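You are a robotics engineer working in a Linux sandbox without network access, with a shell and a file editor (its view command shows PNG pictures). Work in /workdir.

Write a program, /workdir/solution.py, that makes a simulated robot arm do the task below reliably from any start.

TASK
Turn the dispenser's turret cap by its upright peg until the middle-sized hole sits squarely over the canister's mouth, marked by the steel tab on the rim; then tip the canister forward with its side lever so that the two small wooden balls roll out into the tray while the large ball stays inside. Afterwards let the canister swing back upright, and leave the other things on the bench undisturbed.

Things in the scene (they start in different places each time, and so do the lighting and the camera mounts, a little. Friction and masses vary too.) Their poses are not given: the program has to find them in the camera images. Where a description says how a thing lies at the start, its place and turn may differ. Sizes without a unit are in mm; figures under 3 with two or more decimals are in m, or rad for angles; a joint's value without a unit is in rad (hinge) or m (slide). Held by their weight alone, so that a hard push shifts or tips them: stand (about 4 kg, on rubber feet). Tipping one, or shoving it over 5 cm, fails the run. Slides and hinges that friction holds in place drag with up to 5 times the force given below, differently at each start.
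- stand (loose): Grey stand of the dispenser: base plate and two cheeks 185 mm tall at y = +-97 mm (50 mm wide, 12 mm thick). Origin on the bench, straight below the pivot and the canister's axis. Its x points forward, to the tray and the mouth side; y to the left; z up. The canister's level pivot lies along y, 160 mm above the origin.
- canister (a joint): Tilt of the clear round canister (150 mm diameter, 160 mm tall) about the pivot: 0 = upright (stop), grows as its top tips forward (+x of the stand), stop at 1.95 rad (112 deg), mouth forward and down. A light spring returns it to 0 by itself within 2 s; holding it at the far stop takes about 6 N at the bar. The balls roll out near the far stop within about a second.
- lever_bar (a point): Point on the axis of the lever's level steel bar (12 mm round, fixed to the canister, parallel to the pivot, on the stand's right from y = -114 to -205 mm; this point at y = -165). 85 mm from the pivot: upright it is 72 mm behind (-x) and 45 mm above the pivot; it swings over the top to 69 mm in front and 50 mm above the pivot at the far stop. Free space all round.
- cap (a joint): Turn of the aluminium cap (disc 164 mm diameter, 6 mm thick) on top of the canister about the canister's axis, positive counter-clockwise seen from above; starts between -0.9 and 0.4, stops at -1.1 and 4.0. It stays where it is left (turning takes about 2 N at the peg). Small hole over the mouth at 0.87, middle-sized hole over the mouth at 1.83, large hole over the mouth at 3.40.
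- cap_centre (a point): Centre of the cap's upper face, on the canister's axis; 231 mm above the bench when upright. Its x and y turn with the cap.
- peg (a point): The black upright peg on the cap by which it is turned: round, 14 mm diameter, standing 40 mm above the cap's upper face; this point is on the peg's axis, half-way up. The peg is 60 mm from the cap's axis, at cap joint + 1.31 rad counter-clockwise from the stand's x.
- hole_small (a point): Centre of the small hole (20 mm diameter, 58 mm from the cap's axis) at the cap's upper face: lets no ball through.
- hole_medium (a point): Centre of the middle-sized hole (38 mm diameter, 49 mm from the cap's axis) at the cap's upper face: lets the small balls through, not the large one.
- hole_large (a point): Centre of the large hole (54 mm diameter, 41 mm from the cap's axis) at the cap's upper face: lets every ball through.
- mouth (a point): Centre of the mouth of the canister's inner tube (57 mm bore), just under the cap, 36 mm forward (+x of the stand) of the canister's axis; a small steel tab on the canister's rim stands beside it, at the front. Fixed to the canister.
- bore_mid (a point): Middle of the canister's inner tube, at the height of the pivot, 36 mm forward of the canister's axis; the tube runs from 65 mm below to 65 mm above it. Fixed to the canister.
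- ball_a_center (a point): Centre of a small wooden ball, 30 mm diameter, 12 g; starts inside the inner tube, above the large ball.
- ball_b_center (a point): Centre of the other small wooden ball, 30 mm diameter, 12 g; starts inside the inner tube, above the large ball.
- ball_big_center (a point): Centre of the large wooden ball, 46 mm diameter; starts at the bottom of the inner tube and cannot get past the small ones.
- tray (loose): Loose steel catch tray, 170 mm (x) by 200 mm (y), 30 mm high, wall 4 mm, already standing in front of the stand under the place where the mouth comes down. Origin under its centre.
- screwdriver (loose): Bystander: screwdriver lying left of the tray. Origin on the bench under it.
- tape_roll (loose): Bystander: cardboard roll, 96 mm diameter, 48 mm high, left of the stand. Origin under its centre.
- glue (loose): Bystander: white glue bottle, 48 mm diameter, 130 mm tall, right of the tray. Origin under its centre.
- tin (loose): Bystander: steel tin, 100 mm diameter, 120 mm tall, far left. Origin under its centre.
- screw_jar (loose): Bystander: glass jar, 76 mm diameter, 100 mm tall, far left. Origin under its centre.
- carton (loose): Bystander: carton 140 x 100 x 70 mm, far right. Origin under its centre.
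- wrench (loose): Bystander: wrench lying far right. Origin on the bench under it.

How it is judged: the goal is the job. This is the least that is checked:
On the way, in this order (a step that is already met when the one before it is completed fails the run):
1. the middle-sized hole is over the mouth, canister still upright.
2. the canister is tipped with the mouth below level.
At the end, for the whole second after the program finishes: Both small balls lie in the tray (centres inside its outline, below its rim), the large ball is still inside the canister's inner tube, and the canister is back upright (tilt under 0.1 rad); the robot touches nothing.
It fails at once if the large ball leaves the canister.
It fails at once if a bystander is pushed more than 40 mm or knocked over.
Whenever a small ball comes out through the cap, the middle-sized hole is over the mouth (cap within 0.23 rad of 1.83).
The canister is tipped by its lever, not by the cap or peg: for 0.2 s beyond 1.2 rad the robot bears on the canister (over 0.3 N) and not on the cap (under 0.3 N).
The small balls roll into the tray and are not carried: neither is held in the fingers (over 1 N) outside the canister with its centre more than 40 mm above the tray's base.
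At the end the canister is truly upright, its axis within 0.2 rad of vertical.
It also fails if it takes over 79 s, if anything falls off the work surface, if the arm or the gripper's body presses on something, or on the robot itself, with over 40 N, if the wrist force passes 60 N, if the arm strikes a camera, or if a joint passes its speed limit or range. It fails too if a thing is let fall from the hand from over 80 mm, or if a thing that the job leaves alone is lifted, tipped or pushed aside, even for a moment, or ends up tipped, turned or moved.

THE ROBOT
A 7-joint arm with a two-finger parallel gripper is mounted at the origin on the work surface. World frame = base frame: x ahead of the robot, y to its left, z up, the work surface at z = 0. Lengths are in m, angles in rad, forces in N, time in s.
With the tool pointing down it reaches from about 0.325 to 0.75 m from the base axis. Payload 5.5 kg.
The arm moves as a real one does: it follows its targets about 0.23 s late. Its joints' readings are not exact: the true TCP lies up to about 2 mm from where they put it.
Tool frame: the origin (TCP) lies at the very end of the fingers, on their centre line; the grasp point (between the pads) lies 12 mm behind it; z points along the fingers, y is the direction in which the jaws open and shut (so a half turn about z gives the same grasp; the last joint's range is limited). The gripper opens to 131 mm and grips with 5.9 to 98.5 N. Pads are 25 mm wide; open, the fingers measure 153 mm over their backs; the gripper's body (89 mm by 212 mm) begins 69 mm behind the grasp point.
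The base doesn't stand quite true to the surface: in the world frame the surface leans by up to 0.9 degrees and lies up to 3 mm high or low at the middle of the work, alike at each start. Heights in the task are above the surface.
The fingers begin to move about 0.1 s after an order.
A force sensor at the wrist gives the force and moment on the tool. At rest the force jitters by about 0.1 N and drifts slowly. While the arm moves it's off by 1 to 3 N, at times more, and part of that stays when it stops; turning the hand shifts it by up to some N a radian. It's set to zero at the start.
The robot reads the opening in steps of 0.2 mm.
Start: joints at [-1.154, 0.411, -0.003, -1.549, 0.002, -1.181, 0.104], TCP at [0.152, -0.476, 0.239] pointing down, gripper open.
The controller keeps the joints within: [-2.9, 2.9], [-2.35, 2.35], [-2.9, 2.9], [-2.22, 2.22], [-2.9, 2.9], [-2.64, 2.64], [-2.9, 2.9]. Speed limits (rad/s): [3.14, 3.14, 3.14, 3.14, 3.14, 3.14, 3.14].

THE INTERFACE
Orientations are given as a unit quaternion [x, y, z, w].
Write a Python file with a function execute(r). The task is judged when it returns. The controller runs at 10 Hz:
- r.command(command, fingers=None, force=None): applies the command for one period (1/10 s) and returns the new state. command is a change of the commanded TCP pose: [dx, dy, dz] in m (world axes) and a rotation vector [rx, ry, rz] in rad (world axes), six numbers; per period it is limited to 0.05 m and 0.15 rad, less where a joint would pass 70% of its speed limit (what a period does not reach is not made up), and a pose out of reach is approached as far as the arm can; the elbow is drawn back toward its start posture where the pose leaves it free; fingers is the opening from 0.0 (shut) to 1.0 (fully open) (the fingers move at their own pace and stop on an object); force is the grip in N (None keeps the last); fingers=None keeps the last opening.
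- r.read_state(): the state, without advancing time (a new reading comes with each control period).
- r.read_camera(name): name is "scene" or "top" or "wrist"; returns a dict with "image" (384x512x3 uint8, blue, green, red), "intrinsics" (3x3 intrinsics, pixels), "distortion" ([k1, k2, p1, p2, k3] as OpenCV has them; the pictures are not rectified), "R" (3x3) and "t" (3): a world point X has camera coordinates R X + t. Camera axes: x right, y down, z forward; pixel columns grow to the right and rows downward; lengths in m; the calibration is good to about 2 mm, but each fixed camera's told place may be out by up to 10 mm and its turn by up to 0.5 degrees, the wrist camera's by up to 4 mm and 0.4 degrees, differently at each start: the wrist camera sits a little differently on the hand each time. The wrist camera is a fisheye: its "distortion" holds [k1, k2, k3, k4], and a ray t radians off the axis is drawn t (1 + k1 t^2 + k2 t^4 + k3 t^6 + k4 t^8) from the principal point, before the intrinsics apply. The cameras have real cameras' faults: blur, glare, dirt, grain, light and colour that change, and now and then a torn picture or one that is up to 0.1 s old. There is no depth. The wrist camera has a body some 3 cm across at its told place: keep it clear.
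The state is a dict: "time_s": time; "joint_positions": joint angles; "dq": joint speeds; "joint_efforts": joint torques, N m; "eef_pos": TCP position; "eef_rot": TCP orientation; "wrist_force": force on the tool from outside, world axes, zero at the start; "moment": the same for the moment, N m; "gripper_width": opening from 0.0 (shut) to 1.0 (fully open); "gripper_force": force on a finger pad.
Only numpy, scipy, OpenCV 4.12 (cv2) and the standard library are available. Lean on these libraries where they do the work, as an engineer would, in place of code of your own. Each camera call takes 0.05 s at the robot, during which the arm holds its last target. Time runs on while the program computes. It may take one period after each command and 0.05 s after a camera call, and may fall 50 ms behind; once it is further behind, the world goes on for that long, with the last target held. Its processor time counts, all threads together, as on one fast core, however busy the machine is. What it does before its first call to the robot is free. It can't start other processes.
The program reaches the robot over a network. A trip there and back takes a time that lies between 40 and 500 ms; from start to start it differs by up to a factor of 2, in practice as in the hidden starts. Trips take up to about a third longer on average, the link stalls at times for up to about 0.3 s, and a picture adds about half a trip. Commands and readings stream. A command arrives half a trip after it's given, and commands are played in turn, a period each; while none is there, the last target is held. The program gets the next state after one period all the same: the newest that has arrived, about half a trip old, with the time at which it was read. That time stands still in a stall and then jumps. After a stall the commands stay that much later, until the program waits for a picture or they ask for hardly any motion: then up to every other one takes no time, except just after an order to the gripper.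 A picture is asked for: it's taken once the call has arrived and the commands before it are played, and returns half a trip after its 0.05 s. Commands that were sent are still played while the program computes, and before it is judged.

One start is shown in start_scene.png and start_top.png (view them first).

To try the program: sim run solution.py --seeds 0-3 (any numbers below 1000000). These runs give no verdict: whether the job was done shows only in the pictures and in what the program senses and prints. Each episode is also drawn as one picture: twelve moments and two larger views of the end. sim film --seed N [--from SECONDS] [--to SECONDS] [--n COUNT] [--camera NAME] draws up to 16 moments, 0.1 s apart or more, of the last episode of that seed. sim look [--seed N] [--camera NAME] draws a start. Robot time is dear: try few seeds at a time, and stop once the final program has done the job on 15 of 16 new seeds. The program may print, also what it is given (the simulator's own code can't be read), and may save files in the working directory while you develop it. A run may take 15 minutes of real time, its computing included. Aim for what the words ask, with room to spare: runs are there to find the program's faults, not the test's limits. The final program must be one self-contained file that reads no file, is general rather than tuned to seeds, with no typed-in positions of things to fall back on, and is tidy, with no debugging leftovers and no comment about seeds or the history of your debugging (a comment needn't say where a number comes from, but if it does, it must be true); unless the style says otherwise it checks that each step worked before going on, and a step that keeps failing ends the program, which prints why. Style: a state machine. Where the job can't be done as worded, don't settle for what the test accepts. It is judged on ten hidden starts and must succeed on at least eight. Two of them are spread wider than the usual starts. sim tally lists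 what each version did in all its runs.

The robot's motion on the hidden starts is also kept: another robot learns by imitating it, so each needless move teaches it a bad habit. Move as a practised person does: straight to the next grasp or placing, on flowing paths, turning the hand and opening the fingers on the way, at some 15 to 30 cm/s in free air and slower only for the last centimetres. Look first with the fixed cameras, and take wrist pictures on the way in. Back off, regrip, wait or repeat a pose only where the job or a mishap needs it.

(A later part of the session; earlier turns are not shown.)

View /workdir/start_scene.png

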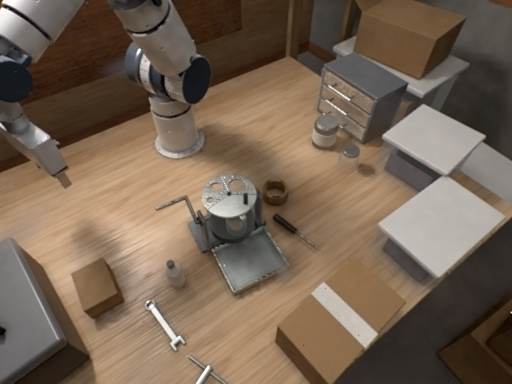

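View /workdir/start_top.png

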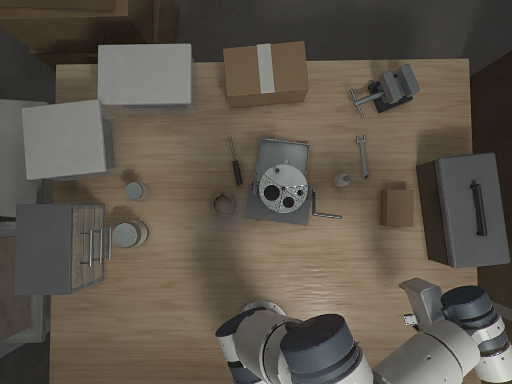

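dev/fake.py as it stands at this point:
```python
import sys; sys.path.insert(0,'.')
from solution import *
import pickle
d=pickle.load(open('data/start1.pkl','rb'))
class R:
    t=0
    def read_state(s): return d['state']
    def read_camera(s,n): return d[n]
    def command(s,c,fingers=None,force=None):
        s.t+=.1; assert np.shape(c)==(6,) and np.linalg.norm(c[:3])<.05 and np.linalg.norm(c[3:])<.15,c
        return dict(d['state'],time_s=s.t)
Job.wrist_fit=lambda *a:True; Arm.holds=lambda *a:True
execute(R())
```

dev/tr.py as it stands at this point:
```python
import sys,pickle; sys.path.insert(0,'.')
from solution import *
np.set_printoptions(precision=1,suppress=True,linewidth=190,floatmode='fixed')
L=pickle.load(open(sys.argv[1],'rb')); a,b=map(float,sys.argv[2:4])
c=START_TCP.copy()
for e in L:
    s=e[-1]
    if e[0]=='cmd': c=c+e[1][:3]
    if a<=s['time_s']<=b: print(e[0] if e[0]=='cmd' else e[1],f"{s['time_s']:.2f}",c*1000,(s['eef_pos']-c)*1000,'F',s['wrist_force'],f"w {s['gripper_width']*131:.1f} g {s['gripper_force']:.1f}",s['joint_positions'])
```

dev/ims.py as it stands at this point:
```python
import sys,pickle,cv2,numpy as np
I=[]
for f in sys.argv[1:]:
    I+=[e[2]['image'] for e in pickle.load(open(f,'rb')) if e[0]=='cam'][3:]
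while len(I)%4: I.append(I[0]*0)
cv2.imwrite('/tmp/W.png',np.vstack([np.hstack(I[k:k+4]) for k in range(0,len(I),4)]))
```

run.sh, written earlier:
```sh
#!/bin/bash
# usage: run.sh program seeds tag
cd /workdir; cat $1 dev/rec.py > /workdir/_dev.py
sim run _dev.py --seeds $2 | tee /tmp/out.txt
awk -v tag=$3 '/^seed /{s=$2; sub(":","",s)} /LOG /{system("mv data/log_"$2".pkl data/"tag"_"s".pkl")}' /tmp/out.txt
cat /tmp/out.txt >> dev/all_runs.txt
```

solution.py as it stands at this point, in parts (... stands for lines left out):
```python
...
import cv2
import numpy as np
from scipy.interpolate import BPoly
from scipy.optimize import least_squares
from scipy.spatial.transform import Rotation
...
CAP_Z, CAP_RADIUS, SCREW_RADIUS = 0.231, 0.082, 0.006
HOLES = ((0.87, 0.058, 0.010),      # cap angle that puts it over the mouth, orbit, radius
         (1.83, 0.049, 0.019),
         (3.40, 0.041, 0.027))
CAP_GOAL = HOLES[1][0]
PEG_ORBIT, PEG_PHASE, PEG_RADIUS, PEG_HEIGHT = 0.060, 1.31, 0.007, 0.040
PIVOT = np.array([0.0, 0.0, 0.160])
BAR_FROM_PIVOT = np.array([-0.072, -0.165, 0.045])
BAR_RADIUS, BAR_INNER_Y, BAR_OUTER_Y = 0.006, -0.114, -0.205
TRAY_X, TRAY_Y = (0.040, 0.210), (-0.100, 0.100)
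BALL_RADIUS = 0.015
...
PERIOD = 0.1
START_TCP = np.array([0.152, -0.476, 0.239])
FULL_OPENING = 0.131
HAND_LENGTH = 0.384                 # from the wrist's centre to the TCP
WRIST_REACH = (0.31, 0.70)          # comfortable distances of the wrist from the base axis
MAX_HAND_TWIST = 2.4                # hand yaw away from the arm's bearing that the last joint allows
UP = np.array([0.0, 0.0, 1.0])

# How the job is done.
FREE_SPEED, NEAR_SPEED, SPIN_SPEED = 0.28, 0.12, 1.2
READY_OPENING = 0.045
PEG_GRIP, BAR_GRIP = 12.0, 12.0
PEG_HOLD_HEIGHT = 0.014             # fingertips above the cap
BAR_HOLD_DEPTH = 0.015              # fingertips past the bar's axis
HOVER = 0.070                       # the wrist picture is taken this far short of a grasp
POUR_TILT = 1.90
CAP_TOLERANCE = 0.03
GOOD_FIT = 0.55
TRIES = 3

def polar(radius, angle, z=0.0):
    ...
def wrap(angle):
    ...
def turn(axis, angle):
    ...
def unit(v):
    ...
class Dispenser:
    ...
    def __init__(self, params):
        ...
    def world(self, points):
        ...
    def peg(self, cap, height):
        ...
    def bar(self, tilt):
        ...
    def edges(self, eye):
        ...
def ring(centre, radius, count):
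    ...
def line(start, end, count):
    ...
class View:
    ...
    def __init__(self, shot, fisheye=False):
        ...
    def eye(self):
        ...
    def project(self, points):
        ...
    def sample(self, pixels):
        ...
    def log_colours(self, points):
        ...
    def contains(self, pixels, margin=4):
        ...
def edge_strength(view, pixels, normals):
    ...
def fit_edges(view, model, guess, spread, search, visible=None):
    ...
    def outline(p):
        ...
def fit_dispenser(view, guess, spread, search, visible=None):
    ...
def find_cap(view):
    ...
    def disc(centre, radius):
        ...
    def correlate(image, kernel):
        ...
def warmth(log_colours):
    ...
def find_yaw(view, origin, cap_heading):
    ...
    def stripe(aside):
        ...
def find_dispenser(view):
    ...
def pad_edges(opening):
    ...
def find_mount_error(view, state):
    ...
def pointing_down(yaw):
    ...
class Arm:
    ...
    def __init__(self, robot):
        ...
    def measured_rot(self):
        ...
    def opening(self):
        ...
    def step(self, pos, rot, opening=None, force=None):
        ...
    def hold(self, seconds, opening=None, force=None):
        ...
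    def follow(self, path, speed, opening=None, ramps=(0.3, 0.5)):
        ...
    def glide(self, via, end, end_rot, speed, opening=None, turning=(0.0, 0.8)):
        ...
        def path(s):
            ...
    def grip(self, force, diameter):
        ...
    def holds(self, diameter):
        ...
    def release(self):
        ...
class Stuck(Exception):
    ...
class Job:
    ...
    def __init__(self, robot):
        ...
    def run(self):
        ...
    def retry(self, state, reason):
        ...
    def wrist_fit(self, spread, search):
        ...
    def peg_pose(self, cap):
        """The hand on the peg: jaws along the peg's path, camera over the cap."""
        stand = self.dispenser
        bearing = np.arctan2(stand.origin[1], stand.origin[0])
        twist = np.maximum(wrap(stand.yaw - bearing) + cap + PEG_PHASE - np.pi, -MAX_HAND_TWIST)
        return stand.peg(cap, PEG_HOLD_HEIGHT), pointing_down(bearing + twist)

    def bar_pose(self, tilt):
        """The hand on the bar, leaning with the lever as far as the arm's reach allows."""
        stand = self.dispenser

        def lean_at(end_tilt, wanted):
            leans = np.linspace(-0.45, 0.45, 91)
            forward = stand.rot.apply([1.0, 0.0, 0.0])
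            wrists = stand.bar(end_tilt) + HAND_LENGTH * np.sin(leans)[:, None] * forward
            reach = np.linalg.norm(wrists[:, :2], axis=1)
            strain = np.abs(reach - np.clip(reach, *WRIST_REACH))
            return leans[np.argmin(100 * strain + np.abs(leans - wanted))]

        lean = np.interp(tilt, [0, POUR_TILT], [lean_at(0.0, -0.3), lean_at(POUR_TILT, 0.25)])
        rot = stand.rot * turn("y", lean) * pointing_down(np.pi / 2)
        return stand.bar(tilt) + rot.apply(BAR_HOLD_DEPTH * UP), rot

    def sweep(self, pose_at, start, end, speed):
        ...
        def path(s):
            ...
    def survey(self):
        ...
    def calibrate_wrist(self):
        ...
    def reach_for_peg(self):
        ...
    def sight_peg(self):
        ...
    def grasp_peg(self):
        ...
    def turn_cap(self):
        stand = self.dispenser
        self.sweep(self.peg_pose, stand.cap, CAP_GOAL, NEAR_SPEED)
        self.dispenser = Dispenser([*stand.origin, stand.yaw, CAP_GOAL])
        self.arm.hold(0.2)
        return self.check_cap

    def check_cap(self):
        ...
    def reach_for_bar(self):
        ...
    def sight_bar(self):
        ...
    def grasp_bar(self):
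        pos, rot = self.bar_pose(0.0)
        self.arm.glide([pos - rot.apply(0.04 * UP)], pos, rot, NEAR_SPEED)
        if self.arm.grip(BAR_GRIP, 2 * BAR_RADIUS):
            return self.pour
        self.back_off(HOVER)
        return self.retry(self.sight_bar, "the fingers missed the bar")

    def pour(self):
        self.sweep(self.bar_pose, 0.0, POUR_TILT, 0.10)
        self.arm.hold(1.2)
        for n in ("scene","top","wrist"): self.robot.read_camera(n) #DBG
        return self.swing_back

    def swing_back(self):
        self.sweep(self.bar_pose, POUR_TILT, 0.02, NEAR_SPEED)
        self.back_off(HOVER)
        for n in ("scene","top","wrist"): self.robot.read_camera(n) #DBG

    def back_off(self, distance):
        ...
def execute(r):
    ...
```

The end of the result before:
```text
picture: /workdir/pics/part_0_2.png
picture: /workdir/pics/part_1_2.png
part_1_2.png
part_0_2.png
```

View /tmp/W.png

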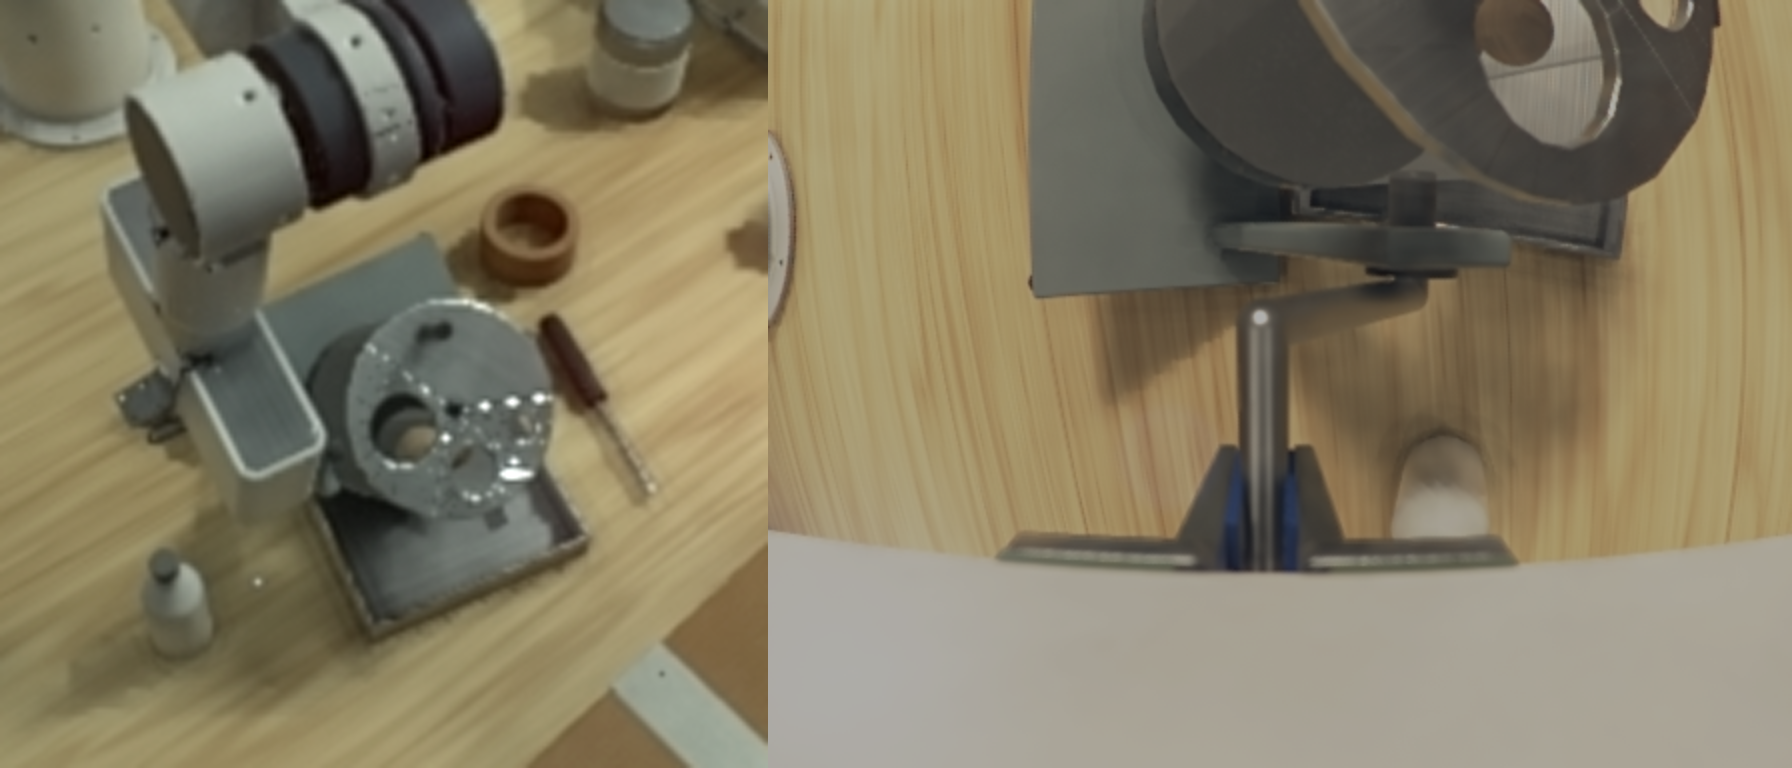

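```bash
cd /workdir; python3 - <<'E'
s=open('solution.py').read()
s=s.replace('''PEG_GRIP, BAR_GRIP = 12.0, 12.0''','''PEG_GRIP, BAR_GRIP = 10.0, 30.0
BAR_PLAY = 0.003
LEVER_SPEED = 0.045
CAP_LEAD = 0.035''')
s=s.replace('''BAR_HOLD_DEPTH = 0.015              # fingertips past the bar's axis''','''BAR_DEEP, BAR_SHALLOW = 0.027, 0.013              # fingertips past the bar's axis''')
s=s.replace('def bar_pose(self, tilt):','def bar_pose(self, tilt, depth=BAR_DEEP):')
s=s.replace('''return stand.bar(tilt) + rot.apply(BAR_HOLD_DEPTH * UP), rot''','''in_hand = np.multiply.outer(depth, UP) + [0.0, BAR_PLAY / 2, 0.0]
        return stand.bar(tilt) + rot.apply(in_hand), rot''')
s=s.replace('stand.cap, CAP_GOAL, NEAR_SPEED','stand.cap, CAP_GOAL + CAP_LEAD, NEAR_SPEED').replace('''        self.arm.hold(0.2)
        return self.check_cap''','''        self.arm.hold(0.3)
        return self.check_cap''')
s=s.replace('''        if self.arm.grip(BAR_GRIP, 2 * BAR_RADIUS):
            return self.pour
''','''        self.arm.hold(0.3, 2 * BAR_RADIUS + BAR_PLAY, BAR_GRIP)
        return self.pour
''')
s=s.replace('self.sweep(self.bar_pose, 0.0, POUR_TILT, 0.10)','self.sweep(lambda t: self.bar_pose(t, np.interp(t, [0, 1.1], [BAR_DEEP, BAR_SHALLOW])), 0.0, POUR_TILT, LEVER_SPEED)')
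s=s.replace('self.sweep(self.bar_pose, POUR_TILT, 0.02, NEAR_SPEED)','self.sweep(lambda t: self.bar_pose(t, np.interp(t, [0.9, POUR_TILT], [BAR_DEEP, BAR_SHALLOW])), POUR_TILT, 0.0, 0.08)')
open('solution.py','w').write(s)
E
python3 -c "
import sys;sys.path.insert(0,'.')
from solution import *
print(pointing_down(np.pi/2).apply([0,1,0]))"
python3 dev/fake.py | tail -1 && dev/run.sh solution.py 1 v2; python3 dev/tr.py data/v2_1.pkl 11.4 24; python3 dev/ims.py data/v2_1.pkl
```

View /tmp/W.png

```text
[ 1.00000000e+00 -2.22044605e-16  1.22464680e-16]
swing_back 17.1 [0.4714 0.089  0.     0.1543 1.83  ] 0.13092805491990847 [-0.4087 -0.4078  0.0321]
seed 1: ran (22.57 s, 0.11 s of it while the program computed)
  peaks (forces smoothed over 0.04 s; joint_speed as a share of its limit): {'wrist_N': 21.99, 'joint_speed': 0.62}
  printed:
    survey 0.0 None 0.13092805491990847 [-0.0007  0.004  -0.0063]
    calibrate_wrist 0.0 [ 0.4714  0.089   0.      0.1543 -0.2448] 0.13092805491990847 [-0.0007  0.004  -0.0063]
    reach_for_peg 0.0 [ 0.4714  0.089   0.      0.1543 -0.2448] 0.13092805491990847 [-0.0007  0.004  -0.0063]
    sight_peg 3.5 [ 0.4714  0.089   0.      0.1543 -0.2448] 0.044983661327231125 [-0.018  -0.0306  0.0106]
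       fit [ 0.4775  0.0803 -0.0049  0.1545 -0.2322] 0.95
    grasp_peg 3.5 [ 0.4775  0.0803 -0.0049  0.1545 -0.2322] 0.044983661327231125 [-0.018  -0.0306  0.0106]
    turn_cap 5.3 [ 0.4775  0.0803 -0.0049  0.1545 -0.2322] 0.012617368421052632 [-0.     -0.0005 -0.0001]
    check_cap 7.8 [ 0.4775  0.0803 -0.0049  0.1545  1.83  ] 0.012617368421052632 [-0.0016  0.0031 -0.0013]
       fit [ 0.4762  0.0794 -0.003   0.1542  1.8178] 0.93
    reach_for_bar 7.8 [ 0.4762  0.0794 -0.003   0.1542  1.8178] 0.012617368421052632 [-0.0016  0.0031 -0.0013]
    sight_bar 10.2 [ 0.4762  0.0794 -0.003   0.1542  1.8178] 0.044983661327231125 [-0.0021  0.0169  0.023 ]
       fit [ 0.4767  0.0793 -0.0065  0.1637  1.8342] 0.94
    grasp_bar 10.2 [ 0.4767  0.0793 -0.0065  0.1637  1.8342] 0.044983661327231125 [-0.0021  0.0169  0.023 ]
    pour 11.8 [ 0.4767  0.0793 -0.0065  0.1637  1.8342] 0.026880480549199087 [-0.0004 -0.0004  0.0008]
    swing_back 17.0 [ 0.4767  0.0793 -0.0065  0.1637  1.8342] 0.01499455377574371 [ 0.0003 -0.0005 -0.0012]
    LOG 3bc413
seed 1 drawn, picture: /workdir/pics/film_18_1.png
1 run
cmd 11.47 [441.9 -93.6 173.2] [-3.4 -0.9 10.0] F [-5.8  7.2 -0.6] w 45.0 g 0.0 [-0.0  0.2 -0.2 -2.0  0.2 -0.6 -2.1]
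cmd 11.57 [441.9 -93.6 173.2] [-1.9 -0.6  5.1] F [-6.0  7.5 -0.4] w 45.0 g 0.0 [-0.1  0.3 -0.2 -2.0  0.3 -0.6 -2.1]
cmd 11.68 [441.9 -93.6 173.2] [-0.9 -0.5  2.0] F [-6.2  7.2 -0.4] w 43.3 g 0.0 [-0.1  0.3 -0.2 -2.0  0.3 -0.6 -2.1]
cmd 11.78 [441.9 -93.6 173.2] [-0.4 -0.4  0.8] F [-6.0  7.5 -0.3] w 26.9 g 0.0 [-0.1  0.3 -0.2 -2.0  0.3 -0.6 -2.1]
cmd 11.87 [442.1 -93.6 173.7] [-0.3 -0.4 -0.3] F [-6.2  7.4 -0.1] w 16.8 g 0.0 [-0.1  0.3 -0.2 -2.0  0.3 -0.6 -2.1]
cmd 11.97 [442.7 -93.5 175.2] [-0.9 -0.5 -2.1] F [-6.0  7.2 -0.1] w 15.2 g 0.0 [-0.1  0.3 -0.2 -2.0  0.3 -0.6 -2.1]
cmd 12.07 [443.9 -93.3 177.7] [-2.2 -0.7 -4.9] F [-6.0  7.2 -0.2] w 15.0 g 0.0 [-0.1  0.3 -0.2 -2.0  0.3 -0.6 -2.1]
cmd 12.18 [445.6 -93.0 181.2] [-5.1 -0.5 -8.9] F [-6.7  7.7 -0.5] w 15.0 g 0.0 [-0.1  0.3 -0.2 -2.0  0.3 -0.6 -2.1]
cmd 12.26 [447.8 -92.7 185.1] [ -6.7  -0.5 -11.6] F [-6.3  7.8 -0.2] w 15.0 g 0.0 [-0.1  0.3 -0.2 -2.0  0.3 -0.6 -2.1]
cmd 12.38 [450.2 -92.3 188.8] [ -6.8  -0.3 -12.1] F [-9.2  4.1 -0.0] w 15.0 g 1.6 [-0.0  0.3 -0.2 -2.0  0.2 -0.6 -2.1]
cmd 12.47 [452.8 -91.8 192.4] [ -7.4  -0.2 -12.3] F [-9.2  5.8 -0.1] w 15.0 g 1.5 [-0.0  0.3 -0.2 -2.0  0.2 -0.7 -2.1]
cmd 12.57 [455.5 -91.4 195.9] [ -7.8  -0.3 -12.0] F [-8.7  6.8  0.1] w 15.0 g 1.4 [-0.0  0.3 -0.2 -2.0  0.2 -0.7 -2.1]
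cmd 12.68 [458.5 -90.9 199.2] [ -8.1  -0.5 -11.6] F [-7.9  8.1 -0.5] w 15.0 g 1.1 [-0.0  0.3 -0.2 -1.9  0.2 -0.7 -2.0]
cmd 12.78 [461.6 -90.4 202.4] [ -8.8  -1.2 -11.0] F [-7.7  8.2 -1.2] w 15.0 g 0.9 [-0.0  0.3 -0.2 -1.9  0.2 -0.7 -2.0]
cmd 12.88 [464.8 -89.9 205.4] [ -9.9  -2.8 -10.4] F [-7.3  8.6 -1.6] w 15.0 g 0.9 [-0.0  0.3 -0.2 -1.9  0.2 -0.8 -2.0]
cmd 12.97 [468.2 -89.3 208.2] [-11.0  -4.1  -9.8] F [-7.7  7.7 -1.7] w 15.0 g 1.0 [-0.0  0.3 -0.2 -1.9  0.1 -0.8 -2.0]
cmd 13.07 [471.8 -88.7 210.8] [-11.3  -4.1  -9.5] F [-8.3  5.1 -0.7] w 15.0 g 1.5 [-0.0  0.3 -0.1 -1.8  0.1 -0.8 -2.0]
cmd 13.18 [475.5 -88.1 213.3] [-11.1  -3.6  -8.6] F [-8.4  4.7 -0.2] w 15.0 g 1.6 [-0.0  0.3 -0.1 -1.8  0.1 -0.9 -1.9]
cmd 13.28 [479.3 -87.5 215.5] [-11.4  -3.0  -8.2] F [-7.9  4.6 -0.7] w 15.0 g 1.6 [-0.0  0.3 -0.1 -1.8  0.1 -0.9 -1.9]
cmd 13.38 [483.2 -86.8 217.5] [-11.7  -2.6  -7.7] F [-8.1  4.6 -1.0] w 15.0 g 1.6 [-0.0  0.3 -0.1 -1.8  0.1 -0.9 -1.9]
cmd 13.47 [487.2 -86.2 219.3] [-11.9  -1.9  -7.1] F [-8.6  4.0 -1.1] w 15.0 g 1.7 [-0.0  0.4 -0.1 -1.7  0.1 -0.9 -1.9]
cmd 13.57 [491.3 -85.5 220.9] [-12.1  -1.2  -6.4] F [-8.6  3.8 -1.2] w 15.0 g 1.8 [-0.0  0.4 -0.1 -1.7  0.1 -1.0 -1.9]
cmd 13.66 [495.5 -84.8 222.2] [-12.9  -0.7  -6.1] F [-8.0  4.5 -1.5] w 15.0 g 1.8 [-0.0  0.4 -0.1 -1.7  0.1 -1.0 -1.9]
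cmd 13.77 [499.8 -84.1 223.3] [-13.0  -0.5  -5.4] F [-8.2  6.2 -2.6] w 15.0 g 1.7 [-0.0  0.4 -0.1 -1.7  0.1 -1.0 -1.9]
cmd 13.88 [504.1 -83.4 224.1] [-13.1  -0.6  -4.7] F [-8.6  7.9 -3.6] w 15.0 g 2.1 [-0.0  0.4 -0.1 -1.6  0.1 -1.1 -1.9]
cmd 13.97 [508.5 -82.6 224.8] [-13.4  -0.9  -4.1] F [-9.1  9.0 -4.5] w 15.0 g 2.4 [-0.0  0.4 -0.1 -1.6  0.0 -1.1 -1.8]
cmd 14.07 [512.8 -81.9 225.0] [-13.6  -1.4  -3.1] F [-9.6  9.1 -3.7] w 15.0 g 2.3 [-0.0  0.4 -0.1 -1.6  0.0 -1.1 -1.8]
cmd 14.18 [517.2 -81.2 224.4] [-13.5  -2.0  -1.4] F [-9.4  8.8 -2.3] w 15.0 g 2.2 [-0.0  0.5 -0.1 -1.5  0.0 -1.1 -1.8]
cmd 14.28 [521.5 -80.5 223.6] [-13.6  -2.4   0.1] F [-10.3   8.3  -2.7] w 15.0 g 2.4 [-0.0  0.5 -0.0 -1.5  0.0 -1.2 -1.8]
cmd 14.38 [525.8 -79.8 222.5] [-13.7  -2.6   1.3] F [-10.6   8.0  -2.9] w 15.0 g 2.5 [-0.0  0.5 -0.0 -1.5  0.0 -1.2 -1.8]
cmd 14.47 [530.0 -79.1 221.2] [-13.7  -2.6   2.2] F [-10.9   8.5  -2.2] w 15.0 g 2.7 [-0.0  0.5 -0.0 -1.4  0.0 -1.2 -1.8]
cmd 14.57 [534.1 -78.4 219.6] [-13.5  -2.7   3.1] F [-10.9   8.5  -0.9] w 15.0 g 2.7 [-0.0  0.5 -0.0 -1.4 -0.0 -1.2 -1.8]
cmd 14.68 [538.1 -77.7 217.8] [-13.1  -2.7   4.0] F [-10.4   8.1   0.3] w 15.0 g 2.8 [-0.0  0.5  0.0 -1.4 -0.0 -1.3 -1.8]
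cmd 14.78 [542.0 -77.1 215.8] [-12.7  -2.7   4.8] F [-10.2   8.0   1.3] w 15.0 g 2.8 [-0.0  0.6  0.0 -1.4 -0.0 -1.3 -1.8]
cmd 14.88 [545.8 -76.5 213.5] [-11.9  -2.7   5.5] F [-10.1   8.0   3.1] w 15.0 g 2.8 [-0.1  0.6  0.0 -1.3 -0.0 -1.3 -1.8]
cmd 14.97 [549.5 -75.9 211.1] [-11.8  -2.7   6.3] F [-10.0   7.8   3.5] w 15.0 g 2.7 [-0.1  0.6  0.0 -1.3 -0.0 -1.3 -1.7]
cmd 15.07 [553.0 -75.3 208.4] [-11.3  -2.7   7.0] F [-9.5  7.8  4.3] w 15.0 g 2.7 [-0.1  0.6  0.1 -1.3 -0.1 -1.4 -1.7]
cmd 15.18 [556.4 -74.7 205.5] [-10.7  -2.7   7.7] F [-9.5  7.7  4.4] w 15.0 g 2.6 [-0.1  0.6  0.1 -1.2 -0.1 -1.4 -1.7]
cmd 15.27 [559.6 -74.2 202.5] [-10.5  -2.8   8.5] F [-9.2  7.9  4.9] w 15.0 g 2.6 [-0.1  0.7  0.1 -1.2 -0.1 -1.4 -1.7]
cmd 15.38 [562.3 -73.7 199.6] [-9.4 -2.6  8.5] F [-8.1  6.2  5.4] w 15.0 g 2.5 [-0.1  0.7  0.1 -1.2 -0.1 -1.4 -1.7]
cmd 15.47 [564.4 -73.4 197.3] [-8.0 -2.5  8.1] F [-8.3  6.2  5.8] w 15.0 g 2.5 [-0.1  0.7  0.1 -1.2 -0.1 -1.5 -1.7]
cmd 15.53 [565.8 -73.2 195.5] [-7.6 -2.4  8.0] F [-8.3  6.6  5.6] w 15.0 g 2.4 [-0.1  0.7  0.1 -1.1 -0.1 -1.5 -1.7]
cmd 15.68 [566.6 -73.0 194.5] [-4.4 -1.9  4.8] F [-7.9  6.3  5.1] w 15.0 g 2.3 [-0.1  0.7  0.1 -1.1 -0.1 -1.5 -1.7]
cmd 15.77 [566.8 -73.0 194.1] [-3.1 -1.6  2.8] F [-8.1  6.3  5.0] w 15.0 g 2.3 [-0.1  0.8  0.1 -1.1 -0.1 -1.5 -1.7]
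cmd 15.88 [566.8 -73.0 194.1] [-1.7 -1.1  1.0] F [-8.1  5.4  4.5] w 15.0 g 2.4 [-0.1  0.8  0.1 -1.1 -0.1 -1.5 -1.7]
cmd 15.97 [566.8 -73.0 194.1] [-1.0 -0.9  0.1] F [-8.6  4.9  3.3] w 15.0 g 2.6 [-0.1  0.8  0.2 -1.1 -0.1 -1.6 -1.7]
cmd 16.07 [566.8 -73.0 194.1] [-0.7 -0.7 -0.3] F [-9.3  5.0  3.2] w 15.0 g 2.8 [-0.1  0.8  0.2 -1.1 -0.1 -1.6 -1.7]
cmd 16.18 [566.8 -73.0 194.1] [-0.6 -0.7 -0.4] F [-9.4  5.0  3.2] w 15.0 g 2.9 [-0.1  0.8  0.2 -1.1 -0.1 -1.6 -1.7]
cmd 16.27 [566.8 -73.0 194.1] [-0.6 -0.7 -0.5] F [-9.6  5.1  3.0] w 15.0 g 2.9 [-0.1  0.8  0.2 -1.1 -0.1 -1.6 -1.7]
cmd 16.38 [566.8 -73.0 194.1] [-0.5 -0.7 -0.6] F [-9.8  5.1  3.0] w 15.0 g 3.0 [-0.1  0.8  0.2 -1.1 -0.1 -1.6 -1.7]
cmd 16.48 [566.8 -73.0 194.1] [-0.4 -0.7 -0.7] F [-10.3   5.1   2.5] w 15.0 g 3.2 [-0.1  0.8  0.2 -1.1 -0.1 -1.6 -1.7]
cmd 16.57 [566.8 -73.0 194.1] [-0.2 -0.6 -0.8] F [-10.5   5.2   2.2] w 15.0 g 3.3 [-0.1  0.8  0.2 -1.1 -0.1 -1.6 -1.7]
cmd 16.68 [566.8 -73.0 194.1] [-0.1 -0.6 -0.9] F [-11.1   5.2   1.9] w 15.0 g 3.5 [-0.1  0.8  0.2 -1.1 -0.1 -1.6 -1.7]
cmd 16.77 [566.8 -73.0 194.1] [-0.0 -0.6 -1.0] F [-11.3   5.2   1.6] w 15.0 g 3.6 [-0.1  0.8  0.2 -1.1 -0.1 -1.6 -1.7]
cmd 16.88 [566.8 -73.0 194.1] [ 0.1 -0.6 -1.1] F [-11.7   5.3   1.4] w 15.0 g 3.7 [-0.1  0.8  0.2 -1.1 -0.1 -1.6 -1.7]
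cmd 16.98 [566.8 -73.0 194.1] [ 0.3 -0.5 -1.2] F [-12.0   5.4   1.3] w 15.0 g 3.8 [-0.1  0.8  0.2 -1.1 -0.1 -1.6 -1.7]
scene 17.15 [566.8 -73.0 194.1] [ 0.5 -0.5 -1.4] F [-12.1   5.6   0.9] w 15.2 g 3.9 [-0.1  0.8  0.2 -1.1 -0.2 -1.6 -1.7]
top 17.30 [566.8 -73.0 194.1] [ 0.7 -0.5 -1.4] F [-12.3   5.7   1.0] w 15.2 g 3.9 [-0.1  0.8  0.2 -1.1 -0.2 -1.6 -1.7]
wrist 17.47 [566.8 -73.0 194.1] [ 0.8 -0.5 -1.4] F [-12.2   5.7   1.0] w 15.2 g 3.9 [-0.1  0.8  0.2 -1.1 -0.2 -1.6 -1.7]
cmd 17.52 [566.1 -73.1 194.8] [ 1.5 -0.4 -2.1] F [-12.1   5.6   1.0] w 15.2 g 3.9 [-0.1  0.8  0.2 -1.1 -0.2 -1.6 -1.7]
cmd 17.67 [564.0 -73.5 196.8] [ 3.4 -0.0 -4.2] F [-11.7   5.6   1.7] w 15.0 g 3.8 [-0.1  0.8  0.2 -1.1 -0.2 -1.6 -1.7]
cmd 17.77 [560.2 -74.1 199.9] [ 6.9  0.7 -7.9] F [-7.1  6.4  5.0] w 15.0 g 1.9 [-0.1  0.8  0.2 -1.1 -0.2 -1.6 -1.7]
cmd 17.87 [554.5 -75.0 203.8] [ 11.6   2.0 -12.2] F [-6.4  5.2  3.3] w 15.0 g 1.9 [-0.1  0.8  0.2 -1.1 -0.2 -1.5 -1.7]
cmd 17.98 [547.6 -76.2 207.5] [ 15.7   3.3 -12.5] F [-7.3  4.8  2.3] w 15.0 g 2.0 [-0.1  0.7  0.2 -1.1 -0.1 -1.5 -1.7]
cmd 18.07 [540.4 -77.4 210.4] [ 19.5   3.8 -11.6] F [-7.0  7.6  3.2] w 15.0 g 1.8 [-0.1  0.7  0.2 -1.1 -0.1 -1.5 -1.7]
cmd 18.17 [532.8 -78.6 212.5] [22.5  4.1 -9.9] F [-6.8  8.6  3.1] w 15.0 g 1.4 [-0.1  0.7  0.1 -1.2 -0.1 -1.4 -1.7]
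cmd 18.27 [525.1 -79.9 213.7] [23.7  3.3 -7.4] F [-6.7  8.6  2.6] w 15.0 g 1.3 [-0.1  0.7  0.1 -1.2 -0.1 -1.4 -1.7]
cmd 18.37 [517.3 -81.2 214.1] [24.7  2.9 -4.6] F [-6.6  8.0  2.8] w 15.0 g 1.3 [-0.1  0.6  0.1 -1.3 -0.1 -1.4 -1.7]
cmd 18.47 [509.5 -82.5 213.6] [25.3  2.8 -1.6] F [-6.9  7.6  3.2] w 15.0 g 1.2 [-0.1  0.6  0.1 -1.4 -0.1 -1.3 -1.7]
cmd 18.57 [501.8 -83.7 212.3] [25.4  2.8  1.2] F [-7.6  7.2  3.1] w 15.0 g 1.2 [-0.1  0.5  0.1 -1.4 -0.0 -1.3 -1.7]
cmd 18.67 [494.2 -85.0 210.6] [25.3  2.8  3.5] F [-7.0  7.2  2.8] w 15.0 g 1.3 [-0.1  0.5  0.0 -1.5 -0.0 -1.2 -1.8]
cmd 18.77 [486.5 -86.3 209.0] [25.3  2.7  4.9] F [-7.1  7.7  2.6] w 15.0 g 1.2 [-0.1  0.5  0.0 -1.5 -0.0 -1.2 -1.8]
cmd 18.87 [479.1 -87.5 206.6] [25.0  2.7  6.4] F [-7.5  7.3  3.1] w 15.0 g 1.2 [-0.1  0.4  0.0 -1.6 -0.0 -1.1 -1.8]
cmd 18.96 [472.0 -88.7 203.3] [25.1  2.8  8.5] F [-7.5  7.4  2.1] w 15.0 g 1.1 [-0.1  0.4 -0.0 -1.6  0.0 -1.1 -1.8]
cmd 19.07 [465.3 -89.8 199.3] [23.7  2.6 10.6] F [-7.6  7.2  0.8] w 15.0 g 1.0 [-0.1  0.4 -0.0 -1.7  0.0 -1.0 -1.8]
cmd 19.17 [459.0 -90.8 194.5] [22.8  2.6 12.9] F [-6.9  6.8 -0.5] w 15.0 g 0.6 [-0.1  0.4 -0.0 -1.7  0.0 -0.9 -1.9]
cmd 19.26 [453.3 -91.7 189.1] [22.2  2.5 15.5] F [-5.9  7.0 -0.7] w 15.0 g 0.5 [-0.1  0.3 -0.0 -1.8  0.1 -0.9 -1.9]
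cmd 19.37 [448.7 -92.5 183.7] [19.9  2.5 16.8] F [-6.2  6.1 -0.1] w 15.0 g 0.4 [-0.1  0.3 -0.1 -1.8  0.1 -0.8 -1.9]
cmd 19.47 [445.5 -93.0 179.3] [17.4  3.4 16.9] F [-6.6  6.8  0.1] w 15.0 g 0.3 [-0.1  0.3 -0.1 -1.9  0.1 -0.8 -1.9]
cmd 19.57 [443.4 -93.4 175.9] [14.2  3.4 15.3] F [-6.1  7.2 -0.5] w 15.0 g 0.1 [-0.1  0.3 -0.1 -1.9  0.1 -0.7 -2.0]
cmd 19.67 [442.2 -93.6 173.9] [10.8  2.9 12.6] F [-7.0  7.3 -0.1] w 15.0 g 0.1 [-0.1  0.3 -0.1 -2.0  0.2 -0.7 -2.0]
cmd 19.77 [441.9 -93.6 173.2] [7.7 2.3 9.2] F [-6.0  7.1 -0.5] w 15.0 g 0.1 [-0.1  0.2 -0.1 -2.0  0.2 -0.6 -2.0]
cmd 19.87 [441.9 -93.6 173.2] [5.3 1.7 5.9] F [-6.0  7.4 -0.3] w 15.0 g 0.0 [-0.1  0.2 -0.1 -2.0  0.2 -0.6 -2.1]
cmd 19.97 [441.9 -93.6 173.2] [2.9 0.8 3.1] F [-6.2  7.6 -0.2] w 15.9 g 0.0 [-0.1  0.2 -0.1 -2.0  0.2 -0.6 -2.1]
cmd 20.06 [441.0 -93.8 176.0] [ 2.6  0.4 -1.1] F [-6.6  7.5 -0.2] w 31.3 g 0.0 [-0.1  0.2 -0.1 -2.0  0.2 -0.6 -2.1]
cmd 20.17 [438.5 -94.2 184.3] [  4.5   0.2 -10.0] F [-6.0  7.7 -0.1] w 43.5 g 0.0 [-0.1  0.2 -0.1 -2.0  0.2 -0.6 -2.1]
cmd 20.27 [434.2 -94.9 198.2] [  8.0  -0.4 -23.8] F [-5.5  7.8 -0.7] w 44.8 g 0.0 [-0.1  0.2 -0.1 -2.0  0.2 -0.6 -2.1]
cmd 20.37 [429.6 -95.7 213.3] [  8.9   0.6 -36.4] F [-5.6  7.2 -0.6] w 45.0 g 0.0 [-0.1  0.2 -0.1 -2.0  0.2 -0.6 -2.1]
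cmd 20.47 [426.0 -96.3 225.0] [  8.5   2.1 -40.0] F [-5.8  7.5 -1.5] w 45.0 g 0.0 [-0.1  0.2 -0.1 -2.0  0.2 -0.6 -2.1]
cmd 20.57 [423.5 -96.7 233.4] [  9.3   1.6 -35.0] F [-5.9  7.1 -0.2] w 45.0 g 0.0 [-0.1  0.2 -0.1 -2.0  0.2 -0.7 -2.1]
cmd 20.67 [422.0 -96.9 238.4] [  7.3   1.4 -27.4] F [-6.4  7.4  0.2] w 45.0 g 0.0 [-0.1  0.2 -0.1 -2.0  0.2 -0.7 -2.1]
cmd 20.77 [421.4 -97.0 240.0] [  4.7   0.9 -18.2] F [-6.2  7.4 -0.1] w 45.0 g 0.0 [-0.1  0.1 -0.1 -2.0  0.2 -0.7 -2.1]
scene 20.93 [421.4 -97.0 240.0] [ 1.8  0.1 -6.6] F [-6.1  7.2  0.2] w 45.0 g 0.0 [-0.1  0.1 -0.1 -2.0  0.2 -0.8 -2.1]
top 21.09 [421.4 -97.0 240.0] [ 0.3 -0.1 -2.3] F [-6.0  7.3 -0.2] w 45.0 g 0.0 [-0.1  0.1 -0.2 -2.0  0.2 -0.8 -2.1]
wrist 21.24 [421.4 -97.0 240.0] [-0.1 -0.2 -1.4] F [-5.8  7.3 -0.2] w 45.0 g 0.0 [-0.1  0.1 -0.2 -2.0  0.2 -0.8 -2.1]
```

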